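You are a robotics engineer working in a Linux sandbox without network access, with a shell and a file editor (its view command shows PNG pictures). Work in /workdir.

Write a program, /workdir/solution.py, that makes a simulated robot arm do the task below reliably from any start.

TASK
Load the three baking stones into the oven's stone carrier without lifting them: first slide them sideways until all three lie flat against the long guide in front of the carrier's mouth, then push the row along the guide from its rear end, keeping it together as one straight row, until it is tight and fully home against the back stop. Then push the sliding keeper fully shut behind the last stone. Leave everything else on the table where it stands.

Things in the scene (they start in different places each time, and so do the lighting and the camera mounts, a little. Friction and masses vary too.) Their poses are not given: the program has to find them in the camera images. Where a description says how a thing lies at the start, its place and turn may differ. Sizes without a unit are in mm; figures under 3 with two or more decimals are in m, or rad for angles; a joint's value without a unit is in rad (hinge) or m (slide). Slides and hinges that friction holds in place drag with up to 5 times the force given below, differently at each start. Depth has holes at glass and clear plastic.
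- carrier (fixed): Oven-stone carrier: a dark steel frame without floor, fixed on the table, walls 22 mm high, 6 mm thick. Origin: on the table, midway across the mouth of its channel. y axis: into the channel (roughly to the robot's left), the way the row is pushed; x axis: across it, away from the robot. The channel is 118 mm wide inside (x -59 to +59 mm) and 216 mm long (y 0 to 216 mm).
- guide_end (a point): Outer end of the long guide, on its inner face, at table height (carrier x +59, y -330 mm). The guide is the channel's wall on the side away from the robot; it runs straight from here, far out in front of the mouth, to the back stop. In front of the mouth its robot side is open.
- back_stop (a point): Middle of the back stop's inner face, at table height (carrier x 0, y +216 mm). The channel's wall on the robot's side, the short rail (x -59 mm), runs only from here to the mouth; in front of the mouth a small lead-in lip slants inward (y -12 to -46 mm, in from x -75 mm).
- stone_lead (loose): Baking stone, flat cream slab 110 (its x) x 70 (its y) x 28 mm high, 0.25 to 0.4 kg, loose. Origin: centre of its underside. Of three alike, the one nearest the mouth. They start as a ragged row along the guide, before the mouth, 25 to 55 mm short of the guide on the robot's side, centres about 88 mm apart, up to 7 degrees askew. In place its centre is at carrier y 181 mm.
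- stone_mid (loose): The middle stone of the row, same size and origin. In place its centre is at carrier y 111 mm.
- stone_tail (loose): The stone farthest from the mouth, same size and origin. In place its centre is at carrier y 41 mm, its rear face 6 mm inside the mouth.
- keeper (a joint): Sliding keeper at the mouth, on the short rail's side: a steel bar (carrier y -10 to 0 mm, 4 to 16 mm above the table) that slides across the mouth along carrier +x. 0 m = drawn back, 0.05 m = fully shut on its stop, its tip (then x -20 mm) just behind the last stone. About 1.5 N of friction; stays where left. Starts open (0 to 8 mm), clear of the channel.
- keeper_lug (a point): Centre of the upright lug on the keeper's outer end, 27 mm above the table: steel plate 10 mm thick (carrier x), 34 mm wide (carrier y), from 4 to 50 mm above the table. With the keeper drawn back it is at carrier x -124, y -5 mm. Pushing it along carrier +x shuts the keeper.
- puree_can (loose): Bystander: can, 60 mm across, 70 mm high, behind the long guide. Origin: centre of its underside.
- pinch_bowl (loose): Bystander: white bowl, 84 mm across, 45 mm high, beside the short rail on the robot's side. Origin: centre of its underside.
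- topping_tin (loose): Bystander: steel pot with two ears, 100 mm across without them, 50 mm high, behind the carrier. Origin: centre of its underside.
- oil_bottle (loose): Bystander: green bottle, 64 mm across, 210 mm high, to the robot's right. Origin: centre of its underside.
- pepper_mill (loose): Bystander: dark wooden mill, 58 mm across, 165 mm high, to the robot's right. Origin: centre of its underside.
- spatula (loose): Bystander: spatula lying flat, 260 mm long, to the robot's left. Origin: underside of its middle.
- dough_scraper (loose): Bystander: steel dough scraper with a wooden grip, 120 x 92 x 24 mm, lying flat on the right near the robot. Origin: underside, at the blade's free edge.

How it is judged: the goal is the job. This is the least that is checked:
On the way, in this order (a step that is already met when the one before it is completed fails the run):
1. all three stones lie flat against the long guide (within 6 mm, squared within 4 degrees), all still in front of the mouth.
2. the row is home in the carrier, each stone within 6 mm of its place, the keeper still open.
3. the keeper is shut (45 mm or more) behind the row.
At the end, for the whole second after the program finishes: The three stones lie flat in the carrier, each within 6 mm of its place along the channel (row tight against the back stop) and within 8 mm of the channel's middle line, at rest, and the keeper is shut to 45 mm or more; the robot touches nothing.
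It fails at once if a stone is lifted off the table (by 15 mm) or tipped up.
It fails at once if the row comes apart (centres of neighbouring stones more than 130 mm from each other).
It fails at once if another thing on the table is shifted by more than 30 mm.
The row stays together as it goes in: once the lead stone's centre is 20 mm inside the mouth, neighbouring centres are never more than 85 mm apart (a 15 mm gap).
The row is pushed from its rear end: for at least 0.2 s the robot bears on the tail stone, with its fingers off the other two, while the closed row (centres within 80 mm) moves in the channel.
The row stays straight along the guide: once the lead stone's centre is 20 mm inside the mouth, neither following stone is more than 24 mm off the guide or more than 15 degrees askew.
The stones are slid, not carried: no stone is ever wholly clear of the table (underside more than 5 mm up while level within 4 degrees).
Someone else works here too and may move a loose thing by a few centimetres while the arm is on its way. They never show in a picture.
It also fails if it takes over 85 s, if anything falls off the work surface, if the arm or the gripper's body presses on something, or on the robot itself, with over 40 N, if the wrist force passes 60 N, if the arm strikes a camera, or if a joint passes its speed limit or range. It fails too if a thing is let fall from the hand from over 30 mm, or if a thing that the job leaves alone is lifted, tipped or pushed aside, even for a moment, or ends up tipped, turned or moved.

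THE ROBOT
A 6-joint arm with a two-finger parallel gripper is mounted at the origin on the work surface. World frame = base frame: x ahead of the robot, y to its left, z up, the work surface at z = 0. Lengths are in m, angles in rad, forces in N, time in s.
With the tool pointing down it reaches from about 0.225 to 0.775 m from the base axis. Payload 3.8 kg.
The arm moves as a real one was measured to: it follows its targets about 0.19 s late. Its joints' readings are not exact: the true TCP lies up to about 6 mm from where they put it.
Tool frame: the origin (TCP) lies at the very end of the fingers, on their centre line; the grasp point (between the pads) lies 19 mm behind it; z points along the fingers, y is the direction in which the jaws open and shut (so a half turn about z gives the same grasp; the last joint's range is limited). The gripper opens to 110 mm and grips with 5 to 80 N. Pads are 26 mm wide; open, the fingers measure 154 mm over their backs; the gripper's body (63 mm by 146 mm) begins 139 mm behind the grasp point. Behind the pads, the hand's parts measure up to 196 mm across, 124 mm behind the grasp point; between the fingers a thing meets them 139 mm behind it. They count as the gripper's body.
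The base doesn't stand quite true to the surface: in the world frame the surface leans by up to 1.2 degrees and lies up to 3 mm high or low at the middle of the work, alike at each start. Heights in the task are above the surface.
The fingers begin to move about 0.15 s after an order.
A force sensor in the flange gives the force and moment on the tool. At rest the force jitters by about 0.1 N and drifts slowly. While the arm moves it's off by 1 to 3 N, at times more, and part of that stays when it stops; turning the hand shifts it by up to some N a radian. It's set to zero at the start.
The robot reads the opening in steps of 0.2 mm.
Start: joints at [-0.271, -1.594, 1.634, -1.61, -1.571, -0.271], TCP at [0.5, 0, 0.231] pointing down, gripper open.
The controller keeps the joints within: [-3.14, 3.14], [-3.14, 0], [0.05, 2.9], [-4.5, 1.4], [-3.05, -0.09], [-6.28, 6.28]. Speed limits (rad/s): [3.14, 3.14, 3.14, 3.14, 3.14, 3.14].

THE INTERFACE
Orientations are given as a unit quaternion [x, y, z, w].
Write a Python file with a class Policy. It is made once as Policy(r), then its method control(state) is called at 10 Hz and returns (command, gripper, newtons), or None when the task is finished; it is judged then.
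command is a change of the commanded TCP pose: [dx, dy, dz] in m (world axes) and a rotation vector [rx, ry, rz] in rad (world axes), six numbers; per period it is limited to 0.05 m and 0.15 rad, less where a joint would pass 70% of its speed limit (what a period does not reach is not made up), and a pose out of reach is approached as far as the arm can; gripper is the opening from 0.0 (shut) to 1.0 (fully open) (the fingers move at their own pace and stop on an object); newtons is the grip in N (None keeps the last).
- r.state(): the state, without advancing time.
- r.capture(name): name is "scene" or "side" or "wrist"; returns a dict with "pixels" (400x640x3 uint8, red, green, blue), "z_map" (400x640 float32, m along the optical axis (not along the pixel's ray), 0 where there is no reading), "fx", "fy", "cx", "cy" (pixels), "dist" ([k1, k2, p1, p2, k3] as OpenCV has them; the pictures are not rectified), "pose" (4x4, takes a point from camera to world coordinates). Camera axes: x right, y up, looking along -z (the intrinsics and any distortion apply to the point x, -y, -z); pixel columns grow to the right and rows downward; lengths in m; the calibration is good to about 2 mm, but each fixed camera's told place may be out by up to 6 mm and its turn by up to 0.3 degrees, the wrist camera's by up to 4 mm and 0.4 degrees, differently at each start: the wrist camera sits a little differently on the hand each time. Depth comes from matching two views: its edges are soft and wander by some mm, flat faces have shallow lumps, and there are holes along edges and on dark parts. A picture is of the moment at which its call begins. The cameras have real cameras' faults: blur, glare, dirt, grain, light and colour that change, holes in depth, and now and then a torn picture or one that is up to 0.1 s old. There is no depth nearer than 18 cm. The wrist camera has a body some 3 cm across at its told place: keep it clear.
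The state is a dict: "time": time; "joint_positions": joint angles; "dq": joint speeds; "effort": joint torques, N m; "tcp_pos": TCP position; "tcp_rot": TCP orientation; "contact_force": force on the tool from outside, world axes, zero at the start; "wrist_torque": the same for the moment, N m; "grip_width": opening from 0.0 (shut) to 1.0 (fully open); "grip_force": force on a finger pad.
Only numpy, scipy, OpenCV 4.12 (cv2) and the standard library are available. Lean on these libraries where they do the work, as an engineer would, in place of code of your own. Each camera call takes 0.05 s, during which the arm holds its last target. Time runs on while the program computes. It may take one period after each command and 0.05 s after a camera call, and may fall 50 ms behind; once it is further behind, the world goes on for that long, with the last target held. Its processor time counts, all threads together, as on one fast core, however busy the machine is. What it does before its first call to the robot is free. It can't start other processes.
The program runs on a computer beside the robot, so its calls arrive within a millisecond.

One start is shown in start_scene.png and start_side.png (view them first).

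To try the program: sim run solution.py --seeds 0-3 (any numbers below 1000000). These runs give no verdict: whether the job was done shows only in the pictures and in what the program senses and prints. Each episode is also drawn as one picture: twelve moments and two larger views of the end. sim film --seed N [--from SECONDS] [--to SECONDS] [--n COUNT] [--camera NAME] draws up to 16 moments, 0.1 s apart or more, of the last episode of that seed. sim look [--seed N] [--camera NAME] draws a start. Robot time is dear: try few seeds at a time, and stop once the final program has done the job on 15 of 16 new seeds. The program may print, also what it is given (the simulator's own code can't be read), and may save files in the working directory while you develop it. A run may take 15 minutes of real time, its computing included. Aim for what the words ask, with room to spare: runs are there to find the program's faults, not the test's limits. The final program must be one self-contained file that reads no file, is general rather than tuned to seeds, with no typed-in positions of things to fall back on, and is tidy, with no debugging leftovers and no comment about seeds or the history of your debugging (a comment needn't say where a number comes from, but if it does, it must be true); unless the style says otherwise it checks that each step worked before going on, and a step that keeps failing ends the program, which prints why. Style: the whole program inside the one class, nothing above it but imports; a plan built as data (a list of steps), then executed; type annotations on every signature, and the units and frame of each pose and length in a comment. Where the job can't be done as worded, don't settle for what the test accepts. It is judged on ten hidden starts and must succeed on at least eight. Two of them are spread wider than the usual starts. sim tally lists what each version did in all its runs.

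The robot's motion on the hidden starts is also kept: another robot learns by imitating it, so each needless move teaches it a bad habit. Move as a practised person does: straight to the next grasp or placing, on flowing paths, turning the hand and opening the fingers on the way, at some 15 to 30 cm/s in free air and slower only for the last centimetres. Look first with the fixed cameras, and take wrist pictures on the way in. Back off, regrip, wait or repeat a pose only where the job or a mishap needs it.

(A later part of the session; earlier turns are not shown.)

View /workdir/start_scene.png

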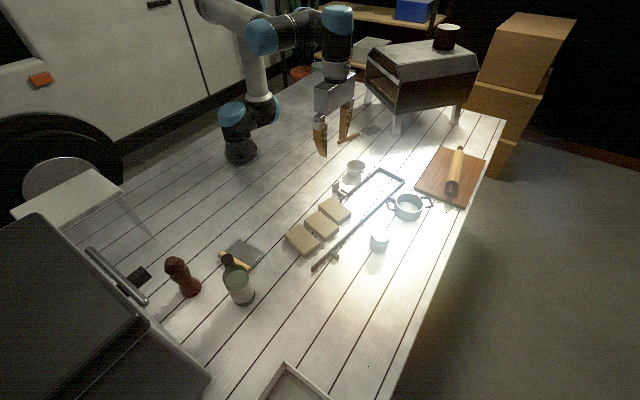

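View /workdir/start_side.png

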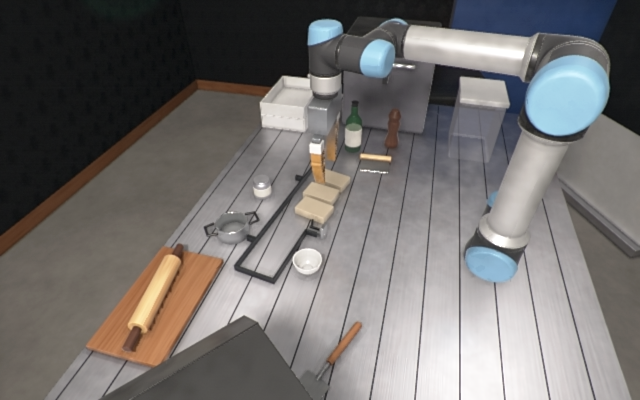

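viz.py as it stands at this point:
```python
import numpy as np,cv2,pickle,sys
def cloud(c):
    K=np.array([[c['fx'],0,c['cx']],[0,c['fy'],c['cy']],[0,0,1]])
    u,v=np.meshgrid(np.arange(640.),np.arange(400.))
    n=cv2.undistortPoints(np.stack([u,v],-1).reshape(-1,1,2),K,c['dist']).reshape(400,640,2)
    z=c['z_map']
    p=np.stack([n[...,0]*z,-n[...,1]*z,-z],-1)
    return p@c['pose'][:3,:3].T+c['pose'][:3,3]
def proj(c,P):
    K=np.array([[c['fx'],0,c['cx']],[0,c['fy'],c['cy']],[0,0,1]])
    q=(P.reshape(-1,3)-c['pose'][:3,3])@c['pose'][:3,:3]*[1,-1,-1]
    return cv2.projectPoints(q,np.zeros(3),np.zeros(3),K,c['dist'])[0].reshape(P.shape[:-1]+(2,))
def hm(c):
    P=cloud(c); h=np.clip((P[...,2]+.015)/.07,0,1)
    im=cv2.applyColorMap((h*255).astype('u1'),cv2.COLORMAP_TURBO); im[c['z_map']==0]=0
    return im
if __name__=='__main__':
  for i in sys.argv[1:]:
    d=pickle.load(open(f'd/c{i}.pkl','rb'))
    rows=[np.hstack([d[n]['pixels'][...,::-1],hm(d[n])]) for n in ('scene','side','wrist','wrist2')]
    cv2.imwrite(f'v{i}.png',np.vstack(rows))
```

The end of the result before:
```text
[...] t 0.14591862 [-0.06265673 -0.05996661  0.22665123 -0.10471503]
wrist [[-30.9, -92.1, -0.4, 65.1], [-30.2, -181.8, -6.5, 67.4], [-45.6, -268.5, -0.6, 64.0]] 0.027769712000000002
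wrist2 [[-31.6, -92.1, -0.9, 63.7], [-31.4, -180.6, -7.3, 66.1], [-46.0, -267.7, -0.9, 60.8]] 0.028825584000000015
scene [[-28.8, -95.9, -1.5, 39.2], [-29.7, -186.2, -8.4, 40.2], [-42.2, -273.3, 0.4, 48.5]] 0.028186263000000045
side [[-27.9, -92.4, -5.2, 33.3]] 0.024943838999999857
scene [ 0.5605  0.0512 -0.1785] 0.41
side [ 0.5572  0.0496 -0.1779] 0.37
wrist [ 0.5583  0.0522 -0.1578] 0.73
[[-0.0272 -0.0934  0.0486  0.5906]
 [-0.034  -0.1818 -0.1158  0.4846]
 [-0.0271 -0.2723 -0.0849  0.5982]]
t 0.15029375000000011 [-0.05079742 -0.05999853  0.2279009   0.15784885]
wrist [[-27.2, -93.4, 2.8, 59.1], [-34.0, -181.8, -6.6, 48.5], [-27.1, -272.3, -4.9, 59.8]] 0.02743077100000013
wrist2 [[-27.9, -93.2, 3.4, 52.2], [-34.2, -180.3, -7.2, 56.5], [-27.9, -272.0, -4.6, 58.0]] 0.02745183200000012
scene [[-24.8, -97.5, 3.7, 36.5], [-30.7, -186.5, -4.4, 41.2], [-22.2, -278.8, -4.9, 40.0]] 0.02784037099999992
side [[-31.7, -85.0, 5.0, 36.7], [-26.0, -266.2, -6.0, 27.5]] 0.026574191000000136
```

```bash
cd /workdir; cat > tail.py <<'E'

import pickle as _pk, os as _os
np.set_printoptions(suppress=True,linewidth=200)
_Base=Policy
class _R:
    def __init__(s,r): s.r=r; s.caps=[]
    def state(s): return s.r.state()
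    def capture(s,n):
        st=s.r.state(); c=s.r.capture(n); s.caps.append((n,st,c)); return c
class Policy(_Base):
    def __init__(s,r):
        super().__init__(_R(r)); s.log=[]
    def control(s,st):
        try: c=super().control(st)
        except Exception:
            import traceback; print(traceback.format_exc()); c=None
        s.log.append((st,s.target.copy(),s._hand() if 'wrist' in s.carrier else None,s._force()))
        if c is None:
            s.r.capture('scene'); s.r.capture('side')
            f='L/%03d.pkl'%len(_os.listdir('L')); print('log',f,'end',round(st['time'],2))
            _pk.dump(dict(log=s.log,caps=s.r.caps,carrier=s.carrier,frame=s.frame),open(f,'wb'))
        return c
E
mkdir -p L; cat solution.py tail.py > dev.py; sim run dev.py --seeds 0-1
```

```text
seed 0: ran (21.63 s, 0.08 s of it while the program computed)
  peaks (forces smoothed over 0.04 s; joint_speed as a share of its limit): {'wrist_N': 27.71, 'joint_speed': 0.45}
  printed:
    scene [ 0.5605  0.0512 -0.1785] 0.41
    side [ 0.557   0.0495 -0.1753] 0.37
    wrist [ 0.5584  0.0524 -0.1581] 0.72
    [[-0.0272 -0.0935  0.0509  0.5995]
     [-0.0339 -0.182  -0.1145  0.4863]
     [-0.0271 -0.2724 -0.0841  0.5968]]
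    0.43 [-52. -61. 226. 155.] [[-28.0, -94.0, 3.0, 60.0], [-33.0, -182.0, -7.0, 45.0], [-27.0, -273.0, -5.0, 66.0]]
    0.78 [-67. -68. 194. 119.] [[-28.0, -94.0, 3.0, 63.0], [-33.0, -182.0, -7.0, 61.0], [-27.0, -273.0, -5.0, 64.0]]
    1.13 [-94. -82. 130.  55.] [[-27.0, -94.0, 3.0, 62.0], [-34.0, -182.0, -7.0, 63.0], [-27.0, -272.0, -4.0, 65.0]]
    1.48 [-115.  -92.   62.    7.] [[-28.0, -94.0, 3.0, 52.0], [-34.0, -182.0, -6.0, 65.0], [-27.0, -271.0, -3.0, 43.0]]
    square the lead stone stop [ 0.0029  0.0001 -0.0003  0.    ] 12.296471441149546
    3.43 [-64. -94.  12.  -0.] [[6.0, -98.0, 0.0, 48.0], [-33.0, -182.0, -7.0, 58.0]]
    3.78 [ -99. -101.   12.    0.] [[4.0, -97.0, -0.0, 39.0], [-34.0, -182.0, -7.0, 61.0]]
    4.13 [-125. -145.   12.    0.] [[-35.0, -182.0, -7.0, 41.0], [-27.0, -272.0, -3.0, 41.0]]
    square the middle stone stop [ 0.0018  0.0001 -0.0003 -0.    ] 10.962999161139475
    6.08 [ -65. -182.   12.    0.] [[4.0, -99.0, 0.0, 47.0], [4.0, -176.0, 0.0, 53.0], [-27.0, -274.0, -4.0, 64.0]]
    6.43 [ -98. -192.   12.    0.] [[4.0, -99.0, -0.0, 34.0], [3.0, -176.0, 0.0, 41.0], [-28.0, -274.0, -4.0, 56.0]]
    6.78 [-117. -241.   12.    0.] [[-28.0, -275.0, -5.0, 42.0]]
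    square the tail stone stop [ 0.0007  0.     -0.0002 -0.0001] 10.71878344139096
    8.43 [ -66. -272.   14.   -0.] [[2.0, -179.0, -0.0, 52.0], [3.0, -271.0, 0.0, 47.0]]
    8.78 [ -75. -273.   38.    8.] [[2.0, -101.0, 0.0, 31.0], [2.0, -178.0, -0.0, 53.0], [2.0, -271.0, 0.0, 53.0]]
    9.13 [ -66. -282.   55.  214.] [[2.0, -178.0, -0.0, 52.0], [2.0, -271.0, -0.0, 57.0]]
    9.48 [ -46. -301.   60.  623.] [[1.0, -179.0, -1.0, 43.0], [2.0, -273.0, -0.0, 56.0]]
    9.83 [ -24. -320.   59. 1054.] [[3.0, -272.0, -1.0, 60.0]]
    10.18 [  -5. -338.   49. 1436.] [[4.0, -273.0, 0.0, 64.0]]
    push the row home stop [ 0.0004 -0.0011  0.     -0.0013] 19.577113069161086
    14.83 [   2.   -9.   14. 1544.] [[6.0, 37.0, -2.0, 28.0]]
    15.18 [   2.  -18.   44. 1542.] [[6.0, 37.0, -1.0, 38.0]]
    15.53 [ -14.  -18.   73. 1393.] [[5.0, 37.0, -0.0, 37.0]]
    15.88 [ -53.  -15.   84. 1032.] [[4.0, 37.0, -2.0, 37.0]]
    16.23 [-95. -11.  85. 644.] [[2.0, 38.0, -1.0, 35.0]]
    16.58 [-136.   -7.   80.  259.] None
    16.93 [-161.   -5.   60.   24.] None
    shut the keeper stop [ 0.0042  0.     -0.0008  0.0002] 21.417656707458097
    20.18 [-112.   -5.  102.   -0.] [[3.0, 181.0, -2.0, 22.0], [3.0, 39.0, -2.0, 27.0]]
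    log L/001.pkl end 20.18
seed 1: ran (21.53 s, 0.08 s of it while the program computed)
  peaks (forces smoothed over 0.04 s; joint_speed as a share of its limit): {'wrist_N': 27.43, 'joint_speed': 0.44}
  printed:
    scene [0.5592 0.0613 0.0905] 0.38
    side [0.5561 0.057  0.0915] 0.4
    wrist [0.5548 0.0664 0.1047] 0.72
    [[-0.031  -0.0924 -0.0172  0.6505]
     [-0.03   -0.182  -0.1151  0.6721]
     [-0.0454 -0.2685 -0.0104  0.6405]]
    0.43 [ -64.  -61.  224. -103.] [[-31.0, -93.0, -1.0, 65.0], [-30.0, -182.0, -7.0, 67.0], [-46.0, -268.0, -1.0, 64.0]]
    0.78 [-77. -69. 191. -78.] [[-31.0, -93.0, -1.0, 69.0], [-30.0, -182.0, -7.0, 67.0], [-46.0, -269.0, -1.0, 67.0]]
    1.13 [-102.  -82.  126.  -34.] [[-31.0, -92.0, -1.0, 68.0], [-31.0, -182.0, -7.0, 70.0], [-46.0, -269.0, -1.0, 66.0]]
    1.48 [-118.  -92.   57.   -4.] [[-32.0, -93.0, -1.0, 57.0], [-32.0, -182.0, -6.0, 61.0], [-45.0, -267.0, 0.0, 49.0]]
    square the lead stone stop [ 0.0025  0.0001 -0.0003 -0.0001] 18.205468394680803
    3.43 [-64. -92.  12.   0.] [[5.0, -93.0, 0.0, 53.0], [-30.0, -183.0, -7.0, 64.0], [-44.0, -267.0, -0.0, 34.0]]
    3.78 [ -98. -101.   12.    0.] [[4.0, -92.0, -1.0, 40.0], [-31.0, -182.0, -7.0, 63.0], [-45.0, -267.0, -0.0, 36.0]]
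    4.13 [-121. -147.   12.    0.] [[2.0, -94.0, -0.0, 33.0], [-31.0, -183.0, -7.0, 44.0], [-46.0, -269.0, -0.0, 61.0]]
    square the middle stone stop [ 0.0012 -0.     -0.0002 -0.0002] 18.615102276455236
    5.98 [ -65. -182.   12.    0.] [[4.0, -95.0, 0.0, 52.0], [4.0, -178.0, -0.0, 51.0], [-46.0, -271.0, -0.0, 59.0]]
    6.33 [-101. -189.   12.    0.] [[3.0, -95.0, -0.0, 37.0], [2.0, -178.0, 0.0, 40.0], [-46.0, -271.0, -0.0, 65.0]]
    6.68 [-132. -228.   12.    0.] [[-47.0, -271.0, -0.0, 46.0]]
    square the tail stone stop [-0.0003 -0.     -0.0001 -0.0002] 11.312331792643086
    8.53 [ -67. -268.   14.    0.] [[2.0, -179.0, 0.0, 57.0], [3.0, -272.0, -0.0, 53.0]]
    8.88 [ -76. -269.   38.    8.] [[2.0, -98.0, 0.0, 33.0], [1.0, -178.0, 0.0, 57.0], [2.0, -271.0, -0.0, 59.0]]
    9.23 [ -67. -278.   55.  213.] [[1.0, -100.0, 1.0, 34.0], [1.0, -179.0, 0.0, 54.0], [2.0, -271.0, -0.0, 61.0]]
    9.58 [ -46. -297.   60.  622.] [[-1.0, -181.0, -0.0, 48.0], [-0.0, -272.0, 1.0, 58.0]]
    9.93 [ -25. -316.   59. 1053.] [[-2.0, -182.0, -0.0, 36.0], [1.0, -274.0, -0.0, 62.0]]
    10.28 [  -5. -334.   49. 1435.] [[0.0, -276.0, -0.0, 63.0]]
    push the row home stop [ 0.0005 -0.0021  0.0004 -0.0014] 20.537803424752063
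    14.83 [   2.  -10.   14. 1544.] [[1.0, 36.0, -1.0, 36.0]]
    15.18 [   2.  -19.   44. 1542.] [[1.0, 36.0, -1.0, 44.0]]
    15.53 [ -14.  -19.   73. 1393.] [[1.0, 37.0, -1.0, 42.0]]
    15.88 [ -53.  -15.   84. 1032.] [[-0.0, 38.0, -2.0, 42.0]]
    16.23 [-95. -11.  85. 644.] [[-0.0, 39.0, -1.0, 38.0]]
    16.58 [-136.   -8.   80.  260.] None
    16.93 [-161.   -5.   60.   24.] None
    shut the keeper stop [ 0.0038 -0.     -0.0005 -0.    ] 16.734909405851752
    20.08 [-114.   -5.  102.   -0.] [[3.0, 181.0, -2.0, 25.0], [-6.0, 111.0, 17.0, 8.0], [2.0, 40.0, -1.0, 30.0]]
    log L/000.pkl end 20.08
seed 0 drawn, picture: /workdir/pics/film_6_0.png
seed 1 drawn, picture: /workdir/pics/film_6_1.png
2 run
```

View /workdir/pics/film_6_0.png

```bash
cd /workdir; cat > lg.py <<'E'
import pickle,sys,numpy as np
np.set_printoptions(suppress=True,linewidth=200)
d=pickle.load(open('L/%03d.pkl'%int(sys.argv[1]),'rb'))
for st,t,h,f in d['log']:
    print('%5.2f'%st['time'],(t*1000).round(1),(h*1000).round(1),f.round(1),round(st['grip_width']*110))
E
python3 lg.py 1; cat > sheet.py <<'E'
from viz import *
d=pickle.load(open('L/%03d.pkl'%int(sys.argv[1]),'rb'))
W=[(st,c) for n,st,c in d['caps'] if n=='wrist']
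if len(sys.argv)>2: W=[W[int(i)] for i in sys.argv[2:]]
ims=[]
for st,c in W:
    im=cv2.resize(np.hstack([c['pixels'][...,::-1],hm(c)]),None,fx=.5,fy=.5,interpolation=cv2.INTER_AREA)
    cv2.putText(im,'%.2f'%st['time'],(5,20),0,.6,(0,255,255),2); ims.append(im)
while len(ims)%3: ims.append(ims[0]*0)
cv2.imwrite('z.png',np.vstack([np.hstack(ims[i:i+3]) for i in range(0,len(ims),3)]))
E
python3 sheet.py 1
```

View /workdir/z.png

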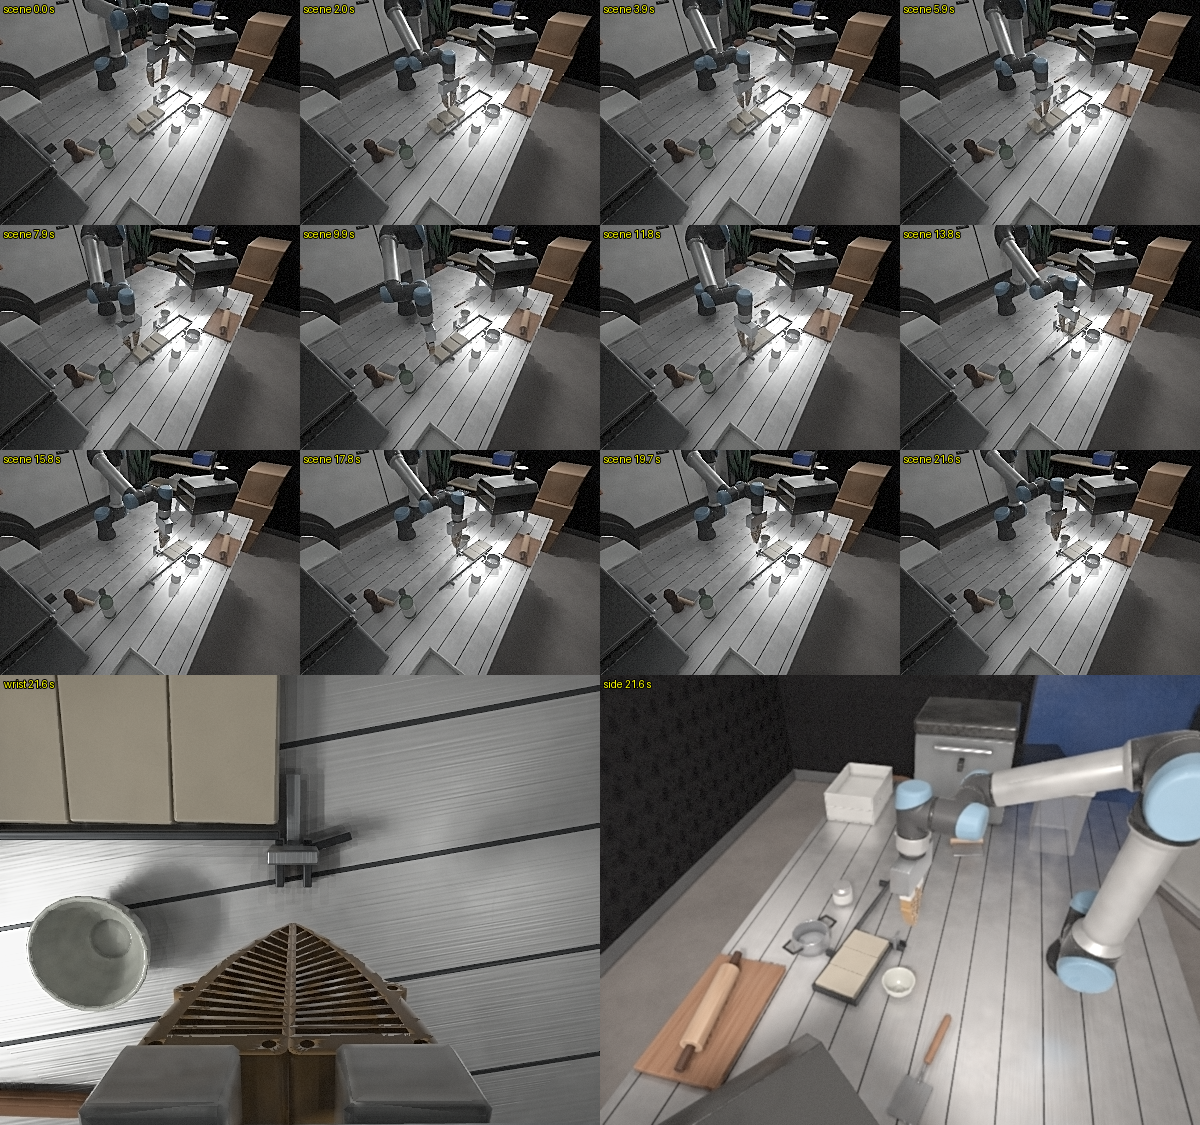

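```text
 0.00 [-52.7 -61.1 224.1 153.8] [-50.8 -60.2 227.9 158.1] [0. 0. 0.] 110
 0.33 [-57.1 -63.2 215.1 143.5] [-50.9 -60.2 227.7 157.8] [-0.   0.1  0.3] 110
 0.43 [-64.  -66.6 200.8 127.5] [-51.9 -60.7 225.5 155.3] [ 0.2 -0.   0.8] 110
 0.58 [-73.3 -71.1 181.2 106.1] [-55.7 -62.6 217.7 146.4] [-0.5  0.5  0.2] 110
 0.68 [-83.3 -76.  159.2  82.7] [-60.  -64.9 208.4 135.9] [-0.5  0.5  1.2] 110
 0.78 [-93.  -80.8 136.9  60.3] [-66.9 -68.4 193.5 119.5] [-0.6  0.5  1.1] 110
 0.93 [-102.1  -85.2  114.3   39.1] [-78.7 -74.1 168.2  92.6] [ 0.3 -0.  -0.4] 110
 1.03 [-110.3  -89.3   91.2   20. ] [-86.1 -77.9 150.9  74.7] [0.6 0.8 1.4] 101
 1.13 [-116.9  -92.5   67.5    4.7] [-94.5 -82.1 130.4  55. ] [0.7 0.8 0.1] 65
 1.28 [-118.9  -93.5   45.9    0. ] [-105.8  -87.5  101.2   29.3] [-0.2  0.   0.9] 37
 1.38 [-116.1  -93.5   26.     0. ] [-111.2  -90.3   82.5   16.1] [0.5 1.  0.3] 36
 1.48 [-108.7  -93.5   14.3    0. ] [-114.9  -92.2   62.     7. ] [0.  0.1 0.4] 36
 1.63 [-101.   -93.5   12.     0. ] [-115.6  -93.2   35.6    1.5] [ 0.1 -0.2  0.3] 36
 1.73 [-91.  -93.5  12.    0. ] [-111.9  -93.4   24.1    0.6] [ 0.6  0.4 -0.8] 36
 1.83 [-81.  -93.5  12.    0. ] [-105.9  -93.5   16.9    0.1] [ 0.   0.1 -0.8] 36
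 1.93 [-72.8 -93.5  12.    0. ] [-97.7 -93.5  13.9   0. ] [ 0.7  0.3 -0.1] 36
 2.03 [-70.  -93.5  12.    0. ] [-88.6 -93.5  12.7  -0. ] [-0.5  0.7 -0.7] 36
 2.13 [-68.8 -93.5  12.    0. ] [-80.  -93.6  12.3  -0.1] [-0.   0.   0.2] 36
 2.23 [-67.6 -93.5  12.    0. ] [-74.2 -93.5  12.1  -0.1] [-0.7  0.3  0.3] 36
 2.33 [-66.4 -93.5  12.    0. ] [-71.  -93.5  12.1   0. ] [-0.3  0.6  0.3] 36
 2.43 [-65.2 -93.5  12.    0. ] [-69.1 -93.5  12.    0. ] [-0.8 -0.   0.2] 36
 2.53 [-64.  -93.5  12.    0. ] [-67.6 -93.5  12.   -0. ] [-1.3 -0.2  0.6] 36
 2.63 [-62.8 -93.5  12.    0. ] [-66.3 -93.5  12.   -0. ] [-0.7  0.1  0.6] 36
 2.73 [-61.6 -93.5  12.    0. ] [-65.  -93.5  12.    0. ] [-0.7  0.1  0.1] 36
 2.83 [-60.4 -93.5  12.    0. ] [-63.8 -93.5  12.   -0. ] [-0.6  0.1  0.6] 36
 2.93 [-59.2 -93.5  12.    0. ] [-62.6 -93.5  12.    0. ] [-0.4  0.2  0.4] 36
 3.03 [-58.  -93.5  12.    0. ] [-61.4 -93.5  12.   -0. ] [-0.8  0.2  1.1] 36
 3.13 [-62.  -93.5  12.    0. ] [-61.1 -93.4  11.7   0. ] [-11.7   0.5   6.5] 36
 3.23 [-66.4 -93.5  12.    0. ] [-60.9 -93.4  11.4   0.1] [-16.1   0.1   9.1] 36
 3.33 [-76.8 -94.1  12.    0. ] [-61.4 -93.4  11.6  -0. ] [-0.4  0.1 -1.1] 36
 3.43 [-93.  -96.7  12.    0. ] [-64.  -93.6  12.   -0. ] [ 1.2  0.  -0. ] 36
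 3.58 [-112.3 -105.1   12.     0. ] [-73.6 -94.1  12.1   0. ] [ 1.8  0.1 -0.2] 36
 3.68 [-124.  -118.7   12.     0. ] [-84.2 -96.   12.2   0.2] [ 1.8  0.8 -0.1] 36
 3.78 [-127.9 -137.5   12.     0. ] [ -99.1 -101.3   12.3    0.3] [0.7 0.5 0.4] 36
 3.93 [-126.4 -159.8   12.     0. ] [-117.1 -114.5   12.3    0.1] [-0.6  1.4 -0.9] 36
 4.03 [-121.  -175.7   12.     0. ] [-122.9 -127.2   12.2    0.4] [-0.6  1.4  0.3] 36
 4.13 [-112.  -181.9   12.     0. ] [-124.7 -144.7   12.1    0.3] [ 0.4 -1.3 -0.1] 36
 4.28 [-109.9 -182.    12.     0. ] [-121.7 -167.1   12.1   -0.5] [-0.  -0.4 -0.5] 36
 4.38 [ -99.9 -182.    12.     0. ] [-116.9 -175.4   12.1   -0.4] [-0.  -0.4 -0.3] 36
 4.48 [ -89.9 -182.    12.     0. ] [-112.4 -179.5   12.1   -0.4] [-0.3  0.2 -0.1] 36
 4.58 [ -79.9 -182.    12.     0. ] [-105.6 -181.1   12.1   -0.2] [ 0.2 -0.  -0.3] 36
 4.68 [ -72.2 -182.    12.     0. ] [ -97.  -181.8   12.1   -0.2] [-0.2 -0.9  0.3] 36
 4.78 [ -70. -182.   12.    0.] [ -87.7 -182.    12.1   -0.1] [-0.4 -0.5 -0.5] 36
 4.88 [ -68.8 -182.    12.     0. ] [ -79.2 -182.1   12.1   -0. ] [ 0.3 -0.1  0.3] 36
 4.98 [ -67.6 -182.    12.     0. ] [ -73.8 -182.1   12.    -0. ] [0.3 0.  0.2] 36
 5.08 [ -66.4 -182.    12.     0. ] [ -70.8 -182.    12.     0. ] [-0.2 -0.1  0.2] 36
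 5.18 [ -65.2 -182.    12.     0. ] [ -69. -182.   12.    0.] [-0.5 -0.4  0.3] 36
 5.28 [ -64. -182.   12.    0.] [ -67.5 -182.    12.    -0. ] [-0.2 -0.2  0.3] 36
 5.38 [ -62.8 -182.    12.     0. ] [ -66.2 -182.    12.    -0. ] [-0.3  0.4  0.5] 36
 5.48 [ -61.6 -182.    12.     0. ] [ -65. -182.   12.   -0.] [-0.4 -0.1  0.3] 36
 5.58 [ -60.4 -182.    12.     0. ] [ -63.8 -182.    12.    -0. ] [-0.5 -0.1  0.4] 36
 5.68 [ -59.2 -182.    12.     0. ] [ -62.6 -182.    12.    -0. ] [-0.2 -0.   0.6] 36
 5.78 [ -63.2 -182.    12.     0. ] [ -62.2 -181.9   11.7   -0. ] [-11.    0.6   6.5] 36
 5.88 [ -67.6 -182.1   12.     0. ] [ -62.  -181.9   11.5   -0.1] [-15.6   0.9   9.2] 36
 5.98 [ -78.  -182.9   12.     0. ] [ -62.5 -181.9   11.7   -0.1] [-0.3  0.3 -0.6] 36
 6.08 [ -93.9 -186.7   12.     0. ] [ -65.2 -182.1   12.     0. ] [ 1.3  0.7 -0.6] 36
 6.23 [-109.9 -197.2   12.     0. ] [ -74.8 -182.9   12.1    0.1] [ 1.4 -0.1  0. ] 36
 6.33 [-118.3 -213.    12.     0. ] [ -85.1 -185.4   12.1    0.3] [1.2 0.5 0.3] 36
 6.43 [-119.8 -235.4   12.     0. ] [ -98.3 -192.2   12.2    0.4] [ 0.1  0.9 -0.4] 36
 6.58 [-117.1 -256.3   12.     0. ] [-112.7 -207.9   12.1    0.1] [-0.3  1.1 -0.1] 36
 6.68 [-110.2 -269.3   12.     0. ] [-116.5 -222.7   12.1    0.3] [1.1 1.  0.2] 36
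 6.78 [-102.  -272.4   12.     0. ] [-116.6 -240.8   12.1    0. ] [-0.5 -0.6 -0.1] 36
 6.93 [ -92.  -272.4   12.     0. ] [-111.9 -261.4   12.1   -0.5] [ 0.1 -0.4  0.3] 36
 7.03 [ -82.  -272.4   12.     0. ] [-106.5 -267.9   12.1   -0.5] [ 0.5 -1.  -0.2] 36
 7.13 [ -73.5 -272.4   12.     0. ] [ -98.6 -270.8   12.1   -0.4] [-0.3  0.1  0.4] 36
 7.23 [ -70.  -272.4   12.     0. ] [ -89.5 -272.    12.1   -0.2] [ 0.2  0.7 -0.1] 36
 7.33 [ -68.8 -272.4   12.     0. ] [ -80.8 -272.3   12.1   -0.1] [-0.  -0.3  0.2] 36
 7.43 [ -67.6 -272.4   12.     0. ] [ -74.6 -272.4   12.    -0. ] [0.1 0.  0.3] 36
 7.53 [ -66.4 -272.4   12.     0. ] [ -71.1 -272.4   12.     0. ] [-0.   0.5  0.4] 36
 7.63 [ -65.2 -272.4   12.     0. ] [ -69.1 -272.4   12.    -0. ] [-0.4  0.2  0.4] 36
 7.73 [ -64.  -272.4   12.     0. ] [ -67.6 -272.4   12.    -0. ] [-0.4  0.6  0.4] 36
 7.83 [ -62.8 -272.4   12.     0. ] [ -66.3 -272.4   12.    -0.1] [-0.6  0.3  0.7] 36
 7.93 [ -61.6 -272.4   12.     0. ] [ -65.  -272.4   12.    -0. ] [-0.2  0.5  0.4] 36
 8.03 [ -60.4 -272.4   12.     0. ] [ -63.8 -272.4   12.    -0. ] [-0.6 -0.1  0.4] 36
 8.13 [ -64.4 -272.4   12.     0. ] [ -63.3 -272.4   11.8   -0.1] [-10.6   1.2   6.1] 36
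 8.23 [ -67.6 -272.4   15.     0. ] [ -63.2 -272.4   11.6   -0.3] [-15.4   1.5   9.4] 36
 8.33 [ -73.2 -272.4   23.7    0. ] [ -63.7 -272.4   11.9   -0.2] [-0.3 -0.6 -0.8] 36
 8.43 [ -76.3 -272.4   36.9    0. ] [ -65.7 -272.4   13.9   -0. ] [ 0.6 -0.5 -0.7] 36
 8.58 [ -75.9 -272.8   44.9    9.2] [ -71.  -272.4   21.3   -0. ] [ 0.7  0.2 -1.6] 36
 8.68 [ -73.2 -275.4   50.4   65.3] [ -73.8 -272.4   29.3    0.6] [ 0.4 -0.2 -1. ] 44
 8.78 [ -68.4 -279.8   54.4  162.3] [ -74.9 -272.8   38.     8.3] [ 1.1  0.5 -0.1] 49
 8.93 [ -61.8 -285.8   57.2  294.9] [ -73.5 -274.8   47.3   52.1] [-1.1  0.1 -0.2] 50
 9.03 [ -54.7 -292.3   58.8  438.6] [ -70.6 -277.5   51.3  114. ] [-0.2 -0.2  0.9] 50
 9.13 [ -47.6 -298.8   59.7  582.7] [ -65.8 -282.    54.7  213.6] [-0.6  0.4  0.4] 50
 9.28 [ -40.5 -305.3   60.   726.7] [ -57.6 -289.6   57.8  378.4] [-1.2  0.1 -0.1] 50
 9.38 [ -33.3 -311.9   59.9  870.8] [ -52.  -294.7   58.9  492. ] [-2.1  0.1  0. ] 50
 9.48 [ -26.2 -318.4   59.3 1014.9] [ -45.5 -300.6   59.6  622.9] [-2.6 -0.1  0.3] 50
 9.63 [ -19.1 -324.9   57.9 1158.8] [ -36.5 -308.9   59.9  805.3] [-2.6 -0.7  0.1] 50
 9.73 [ -12.  -331.4   55.4 1302.1] [ -30.7 -314.2   59.6  922.4] [-3.8 -0.7 -0.1] 50
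 9.83 [  -5.7 -337.2   51.  1428.9] [ -24.2 -320.2   58.7 1054.3] [-4.1 -1.   0.3] 50
 9.98 [  -1.5 -341.    44.5 1514.5] [ -15.2 -328.5   56.2 1235.5] [-5.5 -1.6 -0.4] 50
10.08 [  -0.  -342.4   36.1 1544.6] [  -9.9 -333.2   53.4 1341.3] [-4.6 -1.8  0.4] 50
10.18 [   0.  -340.9   24.  1544.6] [  -5.2 -337.6   48.6 1435.8] [-4.9 -2.8  0.3] 50
10.33 [   0.  -333.6   14.2 1544.6] [  -1.3 -341.1   39.2 1515.4] [-4.4 -3.8  0.3] 50
10.43 [   0.  -324.4   12.  1544.6] [  -0.3 -340.9   31.2 1533.7] [-4.5 -4.2  0.3] 50
10.53 [   0.1 -314.4   12.  1544.6] [  -0.1 -337.1   22.  1540.4] [-4.6 -4.5 -0.3] 50
10.63 [   0.1 -304.4   12.  1544.6] [  -0.1 -330.1   16.  1543. ] [-4.2 -4.9 -0.3] 50
10.73 [   0.2 -294.4   12.  1544.6] [   0.  -321.4   13.4 1544. ] [-4.8 -4.4 -0.4] 50
10.83 [   0.3 -284.4   12.  1544.6] [   0.1 -312.    12.5 1544.3] [-5.2 -5.2  0.2] 50
10.93 [   0.3 -274.4   12.  1544.6] [   0.3 -302.2   12.3 1544.4] [-4.8 -5.4 -0.2] 50
11.03 [   0.4 -264.4   12.  1544.6] [   0.3 -292.3   12.2 1544.5] [-6.2 -7.4  0.3] 50
11.13 [   0.4 -254.4   12.  1544.6] [   0.4 -282.5   12.1 1544.4] [-6.1 -8.1 -0.4] 50
11.23 [   0.5 -244.4   12.  1544.6] [   0.4 -272.5   12.1 1544.4] [-5.5 -5.7 -0.7] 50
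11.33 [   0.6 -234.4   12.  1544.6] [   0.5 -262.4   12.  1544.4] [-5.7 -6.3 -1.4] 50
11.43 [   0.6 -224.4   12.  1544.6] [   0.5 -252.4   12.  1544.4] [-4.8 -6.1 -1.8] 50
11.53 [   0.7 -214.4   12.  1544.6] [   0.6 -242.4   12.  1544.4] [-5.1 -6.3 -1. ] 50
11.63 [   0.8 -204.4   12.  1544.6] [   0.6 -232.4   12.  1544.4] [-5.2 -6.5 -0.3] 50
11.73 [   0.8 -194.4   12.  1544.6] [   0.7 -222.4   12.  1544.4] [-4.1 -6.5 -1.1] 50
11.83 [   0.9 -184.4   12.  1544.6] [   0.8 -212.4   12.  1544.4] [-5.2 -6.4 -1.5] 50
11.93 [   0.9 -174.4   12.  1544.6] [   0.8 -202.4   12.  1544.4] [-3.9 -6.2 -1.2] 50
12.03 [   1.  -164.4   12.  1544.6] [   0.9 -192.4   11.9 1544.4] [-4.9 -6.5 -1.8] 50
12.13 [   1.1 -154.4   12.  1544.6] [   0.9 -182.4   12.  1544.4] [-4.9 -6.1 -1.7] 50
12.23 [   1.1 -144.4   12.  1544.6] [   1.  -172.4   11.9 1544.4] [-5.  -5.7 -0.8] 50
12.33 [   1.2 -134.4   12.  1544.6] [   1.1 -162.4   11.9 1544.4] [-4.8 -5.5 -0.6] 50
12.43 [   1.3 -124.4   12.  1544.6] [   1.1 -152.4   11.9 1544.4] [-5.1 -5.5 -1.2] 50
12.53 [   1.3 -114.4   12.  1544.6] [   1.2 -142.4   11.9 1544.4] [-5.2 -4.8 -1. ] 50
12.63 [   1.4 -104.4   12.  1544.6] [   1.3 -132.4   11.9 1544.4] [-5.6 -5.7 -0.7] 50
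12.73 [   1.4  -94.4   12.  1544.6] [   1.3 -122.4   12.  1544.4] [-5.3 -6.2 -1. ] 50
12.83 [   1.5  -84.4   12.  1544.6] [   1.4 -112.4   11.9 1544.4] [-5.3 -6.2 -0.7] 50
12.93 [   1.6  -74.4   12.  1544.6] [   1.5 -102.4   11.9 1544.4] [-5.  -6.1 -1.2] 50
13.03 [   1.6  -64.4   12.  1544.6] [   1.5  -92.4   11.9 1544.4] [-4.7 -6.1 -1. ] 50
13.13 [   1.7  -54.4   12.  1544.6] [   1.6  -82.5   11.9 1544.4] [-5.1 -6.1 -0.8] 50
13.23 [   1.8  -44.4   12.  1544.6] [   1.6  -72.4   11.9 1544.4] [-4.9 -5.9 -1.5] 50
13.33 [   1.8  -34.4   12.  1544.6] [   1.7  -62.5   11.9 1544.4] [-5.3 -5.9 -1.3] 50
13.43 [   1.9  -24.4   12.  1544.6] [   1.8  -52.5   11.9 1544.4] [-5.6 -5.7 -0.8] 50
13.53 [   1.9  -16.1   12.  1544.6] [   1.8  -42.5   11.9 1544.4] [-5.2 -5.1 -1.8] 50
13.63 [   2.   -13.    12.  1544.6] [   1.9  -32.6   11.9 1544.4] [-5.2 -6.1 -1.7] 50
13.73 [   2.   -11.8   12.  1544.6] [   1.9  -23.7   11.9 1544.6] [-4.7 -4.9 -0.9] 50
13.83 [   2.   -10.6   12.  1544.6] [   1.9  -17.6   11.9 1544.6] [-5.5 -5.7 -1.1] 50
13.93 [   2.    -9.4   12.  1544.6] [   1.9  -14.2   11.9 1544.6] [-5.4 -5.7 -0.8] 50
14.03 [   2.    -8.2   12.  1544.6] [   1.9  -12.2   11.9 1544.5] [-5.3 -5.5 -1. ] 50
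14.13 [   2.    -7.    12.  1544.6] [   1.9  -10.8   11.9 1544.5] [-5.  -5.7 -1.3] 50
14.23 [   2.    -5.8   12.  1544.6] [   1.9   -9.5   11.9 1544.4] [-5.2 -6.  -1. ] 50
14.33 [   2.    -4.6   12.  1544.6] [   2.    -8.8   11.9 1544.2] [ -4.5 -11.9  -1.3] 50
14.43 [   2.    -3.4   12.  1544.6] [   2.2   -8.4   12.  1543.8] [ -3.4 -18.5  -1.9] 50
14.53 [   2.    -7.4   12.  1544.6] [   2.4   -8.1   12.  1543.3] [ -2.2 -24.1  -1.3] 50
14.63 [   2.   -10.5   15.1 1544.6] [   2.6   -7.9   12.1 1542.9] [ -2.1 -27.3  -1.8] 50
14.73 [   2.   -15.4   24.3 1544.6] [   2.5   -8.4   12.2 1543.2] [ -2.4 -17.8  -2.5] 50
14.83 [   2.   -18.8   40.2 1544.6] [   2.    -9.3   13.9 1543.9] [-5.5 -3.4 -1.2] 50
14.98 [   2.   -19.4   54.7 1544.2] [   2.   -13.5   21.7 1544.5] [-5.5 -3.4 -1.6] 50
15.08 [  -1.1  -19.1   64.5 1515.5] [   2.   -16.3   31.3 1544.5] [-5.6 -3.1 -0.7] 41
15.18 [  -9.3  -18.4   72.4 1439.6] [   2.   -18.1   44.  1542.3] [-4.6 -3.1 -0. ] 9
15.33 [ -21.5  -17.4   78.1 1325.6] [  -0.2  -18.9   59.3 1519.8] [-4.7 -3.3 -0.8] 0
15.43 [ -35.3  -16.2   81.6 1197.4] [  -5.2  -18.6   66.6 1474.5] [-3.7 -3.5 -0.4] 0
15.53 [ -49.2  -15.    83.5 1068.3] [ -14.1  -18.    73.2 1392.5] [-4.3 -3.4 -0.3] 0
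15.68 [-63.1 -13.8  84.6 938.8] [ -29.6  -16.6   79.6 1249.8] [-2.9 -2.2 -0.2] 0
15.78 [-77.  -12.5  85.  809.3] [ -40.4  -15.7   82.  1148.9] [-3.  -1.4 -0.1] 0
15.88 [-90.9 -11.3  84.9 679.7] [ -53.   -14.6   83.6 1031.8] [-2.6 -1.2 -0.3] 0
16.03 [-104.9  -10.1   84.4  550.2] [-70.7 -13.   84.8 868.1] [-2.  -1.1  0.2] 0
16.13 [-118.8   -8.9   83.2  420.8] [-81.9 -12.1  85.  762.9] [-2.  -0.7 -0.5] 0
16.23 [-132.6   -7.7   81.1  291.8] [-94.7 -11.   84.8 644.1] [-1.9 -0.6 -0.4] 0
16.38 [-146.3   -6.5   77.3  165. ] [-112.5   -9.4   83.7  479.8] [-1.6 -0.8 -0.2] 0
16.48 [-157.    -5.6   71.7   65.5] [-123.6   -8.5   82.3  374.9] [-0.3  0.  -0.4] 0
16.58 [-163.1   -5.1   63.7    8.2] [-136.    -7.4   79.6  259.4] [-0.9  0.1 -0. ] 0
16.73 [-163.9   -5.    54.     0. ] [-151.3   -6.    73.8  119. ] [0.1 0.9 0.9] 0
16.83 [-160.4   -5.    40.2    0. ] [-157.6   -5.5   68.3   58.6] [0.1 0.5 0.8] 0
16.93 [-151.6   -5.    32.8    0. ] [-161.    -5.2   60.2   24. ] [ 0.6 -0.5  0.4] 0
17.08 [-146.   -5.   32.    0.] [-160.4   -5.    45.9    5.4] [-0.1 -0.2  1. ] 0
17.18 [-136.   -5.   32.    0.] [-156.    -5.    38.9    1.9] [-0.1  0.3 -0.6] 0
17.28 [-126.   -5.   32.    0.] [-150.3   -5.    34.7    0.7] [-0.   0.3 -0.2] 0
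17.38 [-116.   -5.   32.    0.] [-142.5   -5.    33.1    0.2] [ 0.4 -0.4 -0.5] 0
17.48 [-106.   -5.   32.    0.] [-133.5   -5.    32.4    0.1] [-3.9  0.2  0.3] 0
17.58 [-99.1  -5.   32.    0. ] [-124.    -5.    32.1    0. ] [-3.6 -0.2  0.9] 0
17.68 [-97.9  -5.   32.    0. ] [-114.3   -5.1   32.     0. ] [-4.  -0.3  1.3] 0
17.78 [-96.7  -5.   32.    0. ] [-106.1   -5.1   31.9   -0.1] [-2.8 -0.8  1.4] 0
17.88 [-95.5  -5.   32.    0. ] [-101.4   -5.1   31.9   -0.1] [-2.8 -0.5  0.8] 0
17.98 [-94.3  -5.   32.    0. ] [-98.8  -5.1  31.9  -0.1] [-3.2 -0.6  1.3] 0
18.08 [-93.1  -5.   32.    0. ] [-97.1  -5.1  31.8  -0. ] [-2.7 -0.5  1.1] 0
18.18 [-91.9  -5.   32.    0. ] [-95.7  -5.1  31.8  -0.1] [-3.  -1.1  0.7] 0
18.28 [-90.7  -5.   32.    0. ] [-94.5  -5.1  31.8  -0. ] [-2.7 -1.   0.6] 0
18.38 [-89.5  -5.   32.    0. ] [-93.2  -5.1  31.8  -0. ] [-2.7 -0.8  1.2] 0
18.48 [-88.3  -5.   32.    0. ] [-92.   -5.1  31.8  -0.1] [-3.  -1.3  0.8] 0
18.58 [-87.1  -5.   32.    0. ] [-90.8  -5.1  31.8  -0. ] [-3.  -1.2  1.3] 0
18.68 [-85.9  -5.   32.    0. ] [-89.6  -5.1  31.8  -0. ] [-3.5 -0.8  0.9] 0
18.78 [-84.7  -5.   32.    0. ] [-88.4  -5.1  31.8  -0. ] [-3.2 -0.8  1.1] 0
18.88 [-83.5  -5.   32.    0. ] [-88.1  -5.   31.5   0.1] [-13.2  -0.9   5.7] 0
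18.98 [-87.5  -5.   32.    0. ] [-87.8  -5.   31.2   0.2] [-21.5  -1.4   8.8] 0
19.08 [-92.2  -5.   32.7   0. ] [-87.7  -4.9  30.9   0.4] [-25.4  -1.3  10.5] 0
19.18 [-100.8   -5.    39.     0. ] [-88.2  -4.9  31.1   0.3] [-8.2 -0.6 -3.1] 0
19.28 [-107.7   -5.    54.2    0. ] [-89.8  -5.   32.6  -0. ] [ 0.9 -0.  -0.7] 0
19.38 [-111.3   -5.    74.6    0. ] [-95.7  -5.   36.5  -0.1] [ 0.7  0.1 -1.6] 0
19.48 [-112.3   -5.    90.2    0. ] [-102.2   -5.    46.1   -0. ] [-0.  -0.1 -1.6] 0
19.58 [-112.5   -5.    99.6    0. ] [-107.    -5.    61.3    0. ] [ 0.9  0.4 -0.7] 0
19.68 [-112.5   -5.   102.     0. ] [-109.7   -5.    77.3    0. ] [ 0.2  0.3 -0.1] 0
19.78 [-112.5   -5.   102.     0. ] [-111.1   -5.    89.9    0. ] [0.8 0.1 0.6] 0
19.88 [-112.5   -5.   102.     0. ] [-111.8   -5.    97.2   -0. ] [ 0.2 -0.   0.1] 0
19.98 [-112.5   -5.   102.     0. ] [-112.2   -5.   100.3    0. ] [ 0.5 -0.2  0.1] 0
20.08 [-112.5   -5.   102.     0. ] [-112.3   -5.   101.4   -0. ] [ 0.4  0.4 -0.3] 0
20.18 [-112.5   -5.   102.     0. ] [-112.4   -5.   101.8   -0. ] [ 0.7  0.4 -0.3] 0
```

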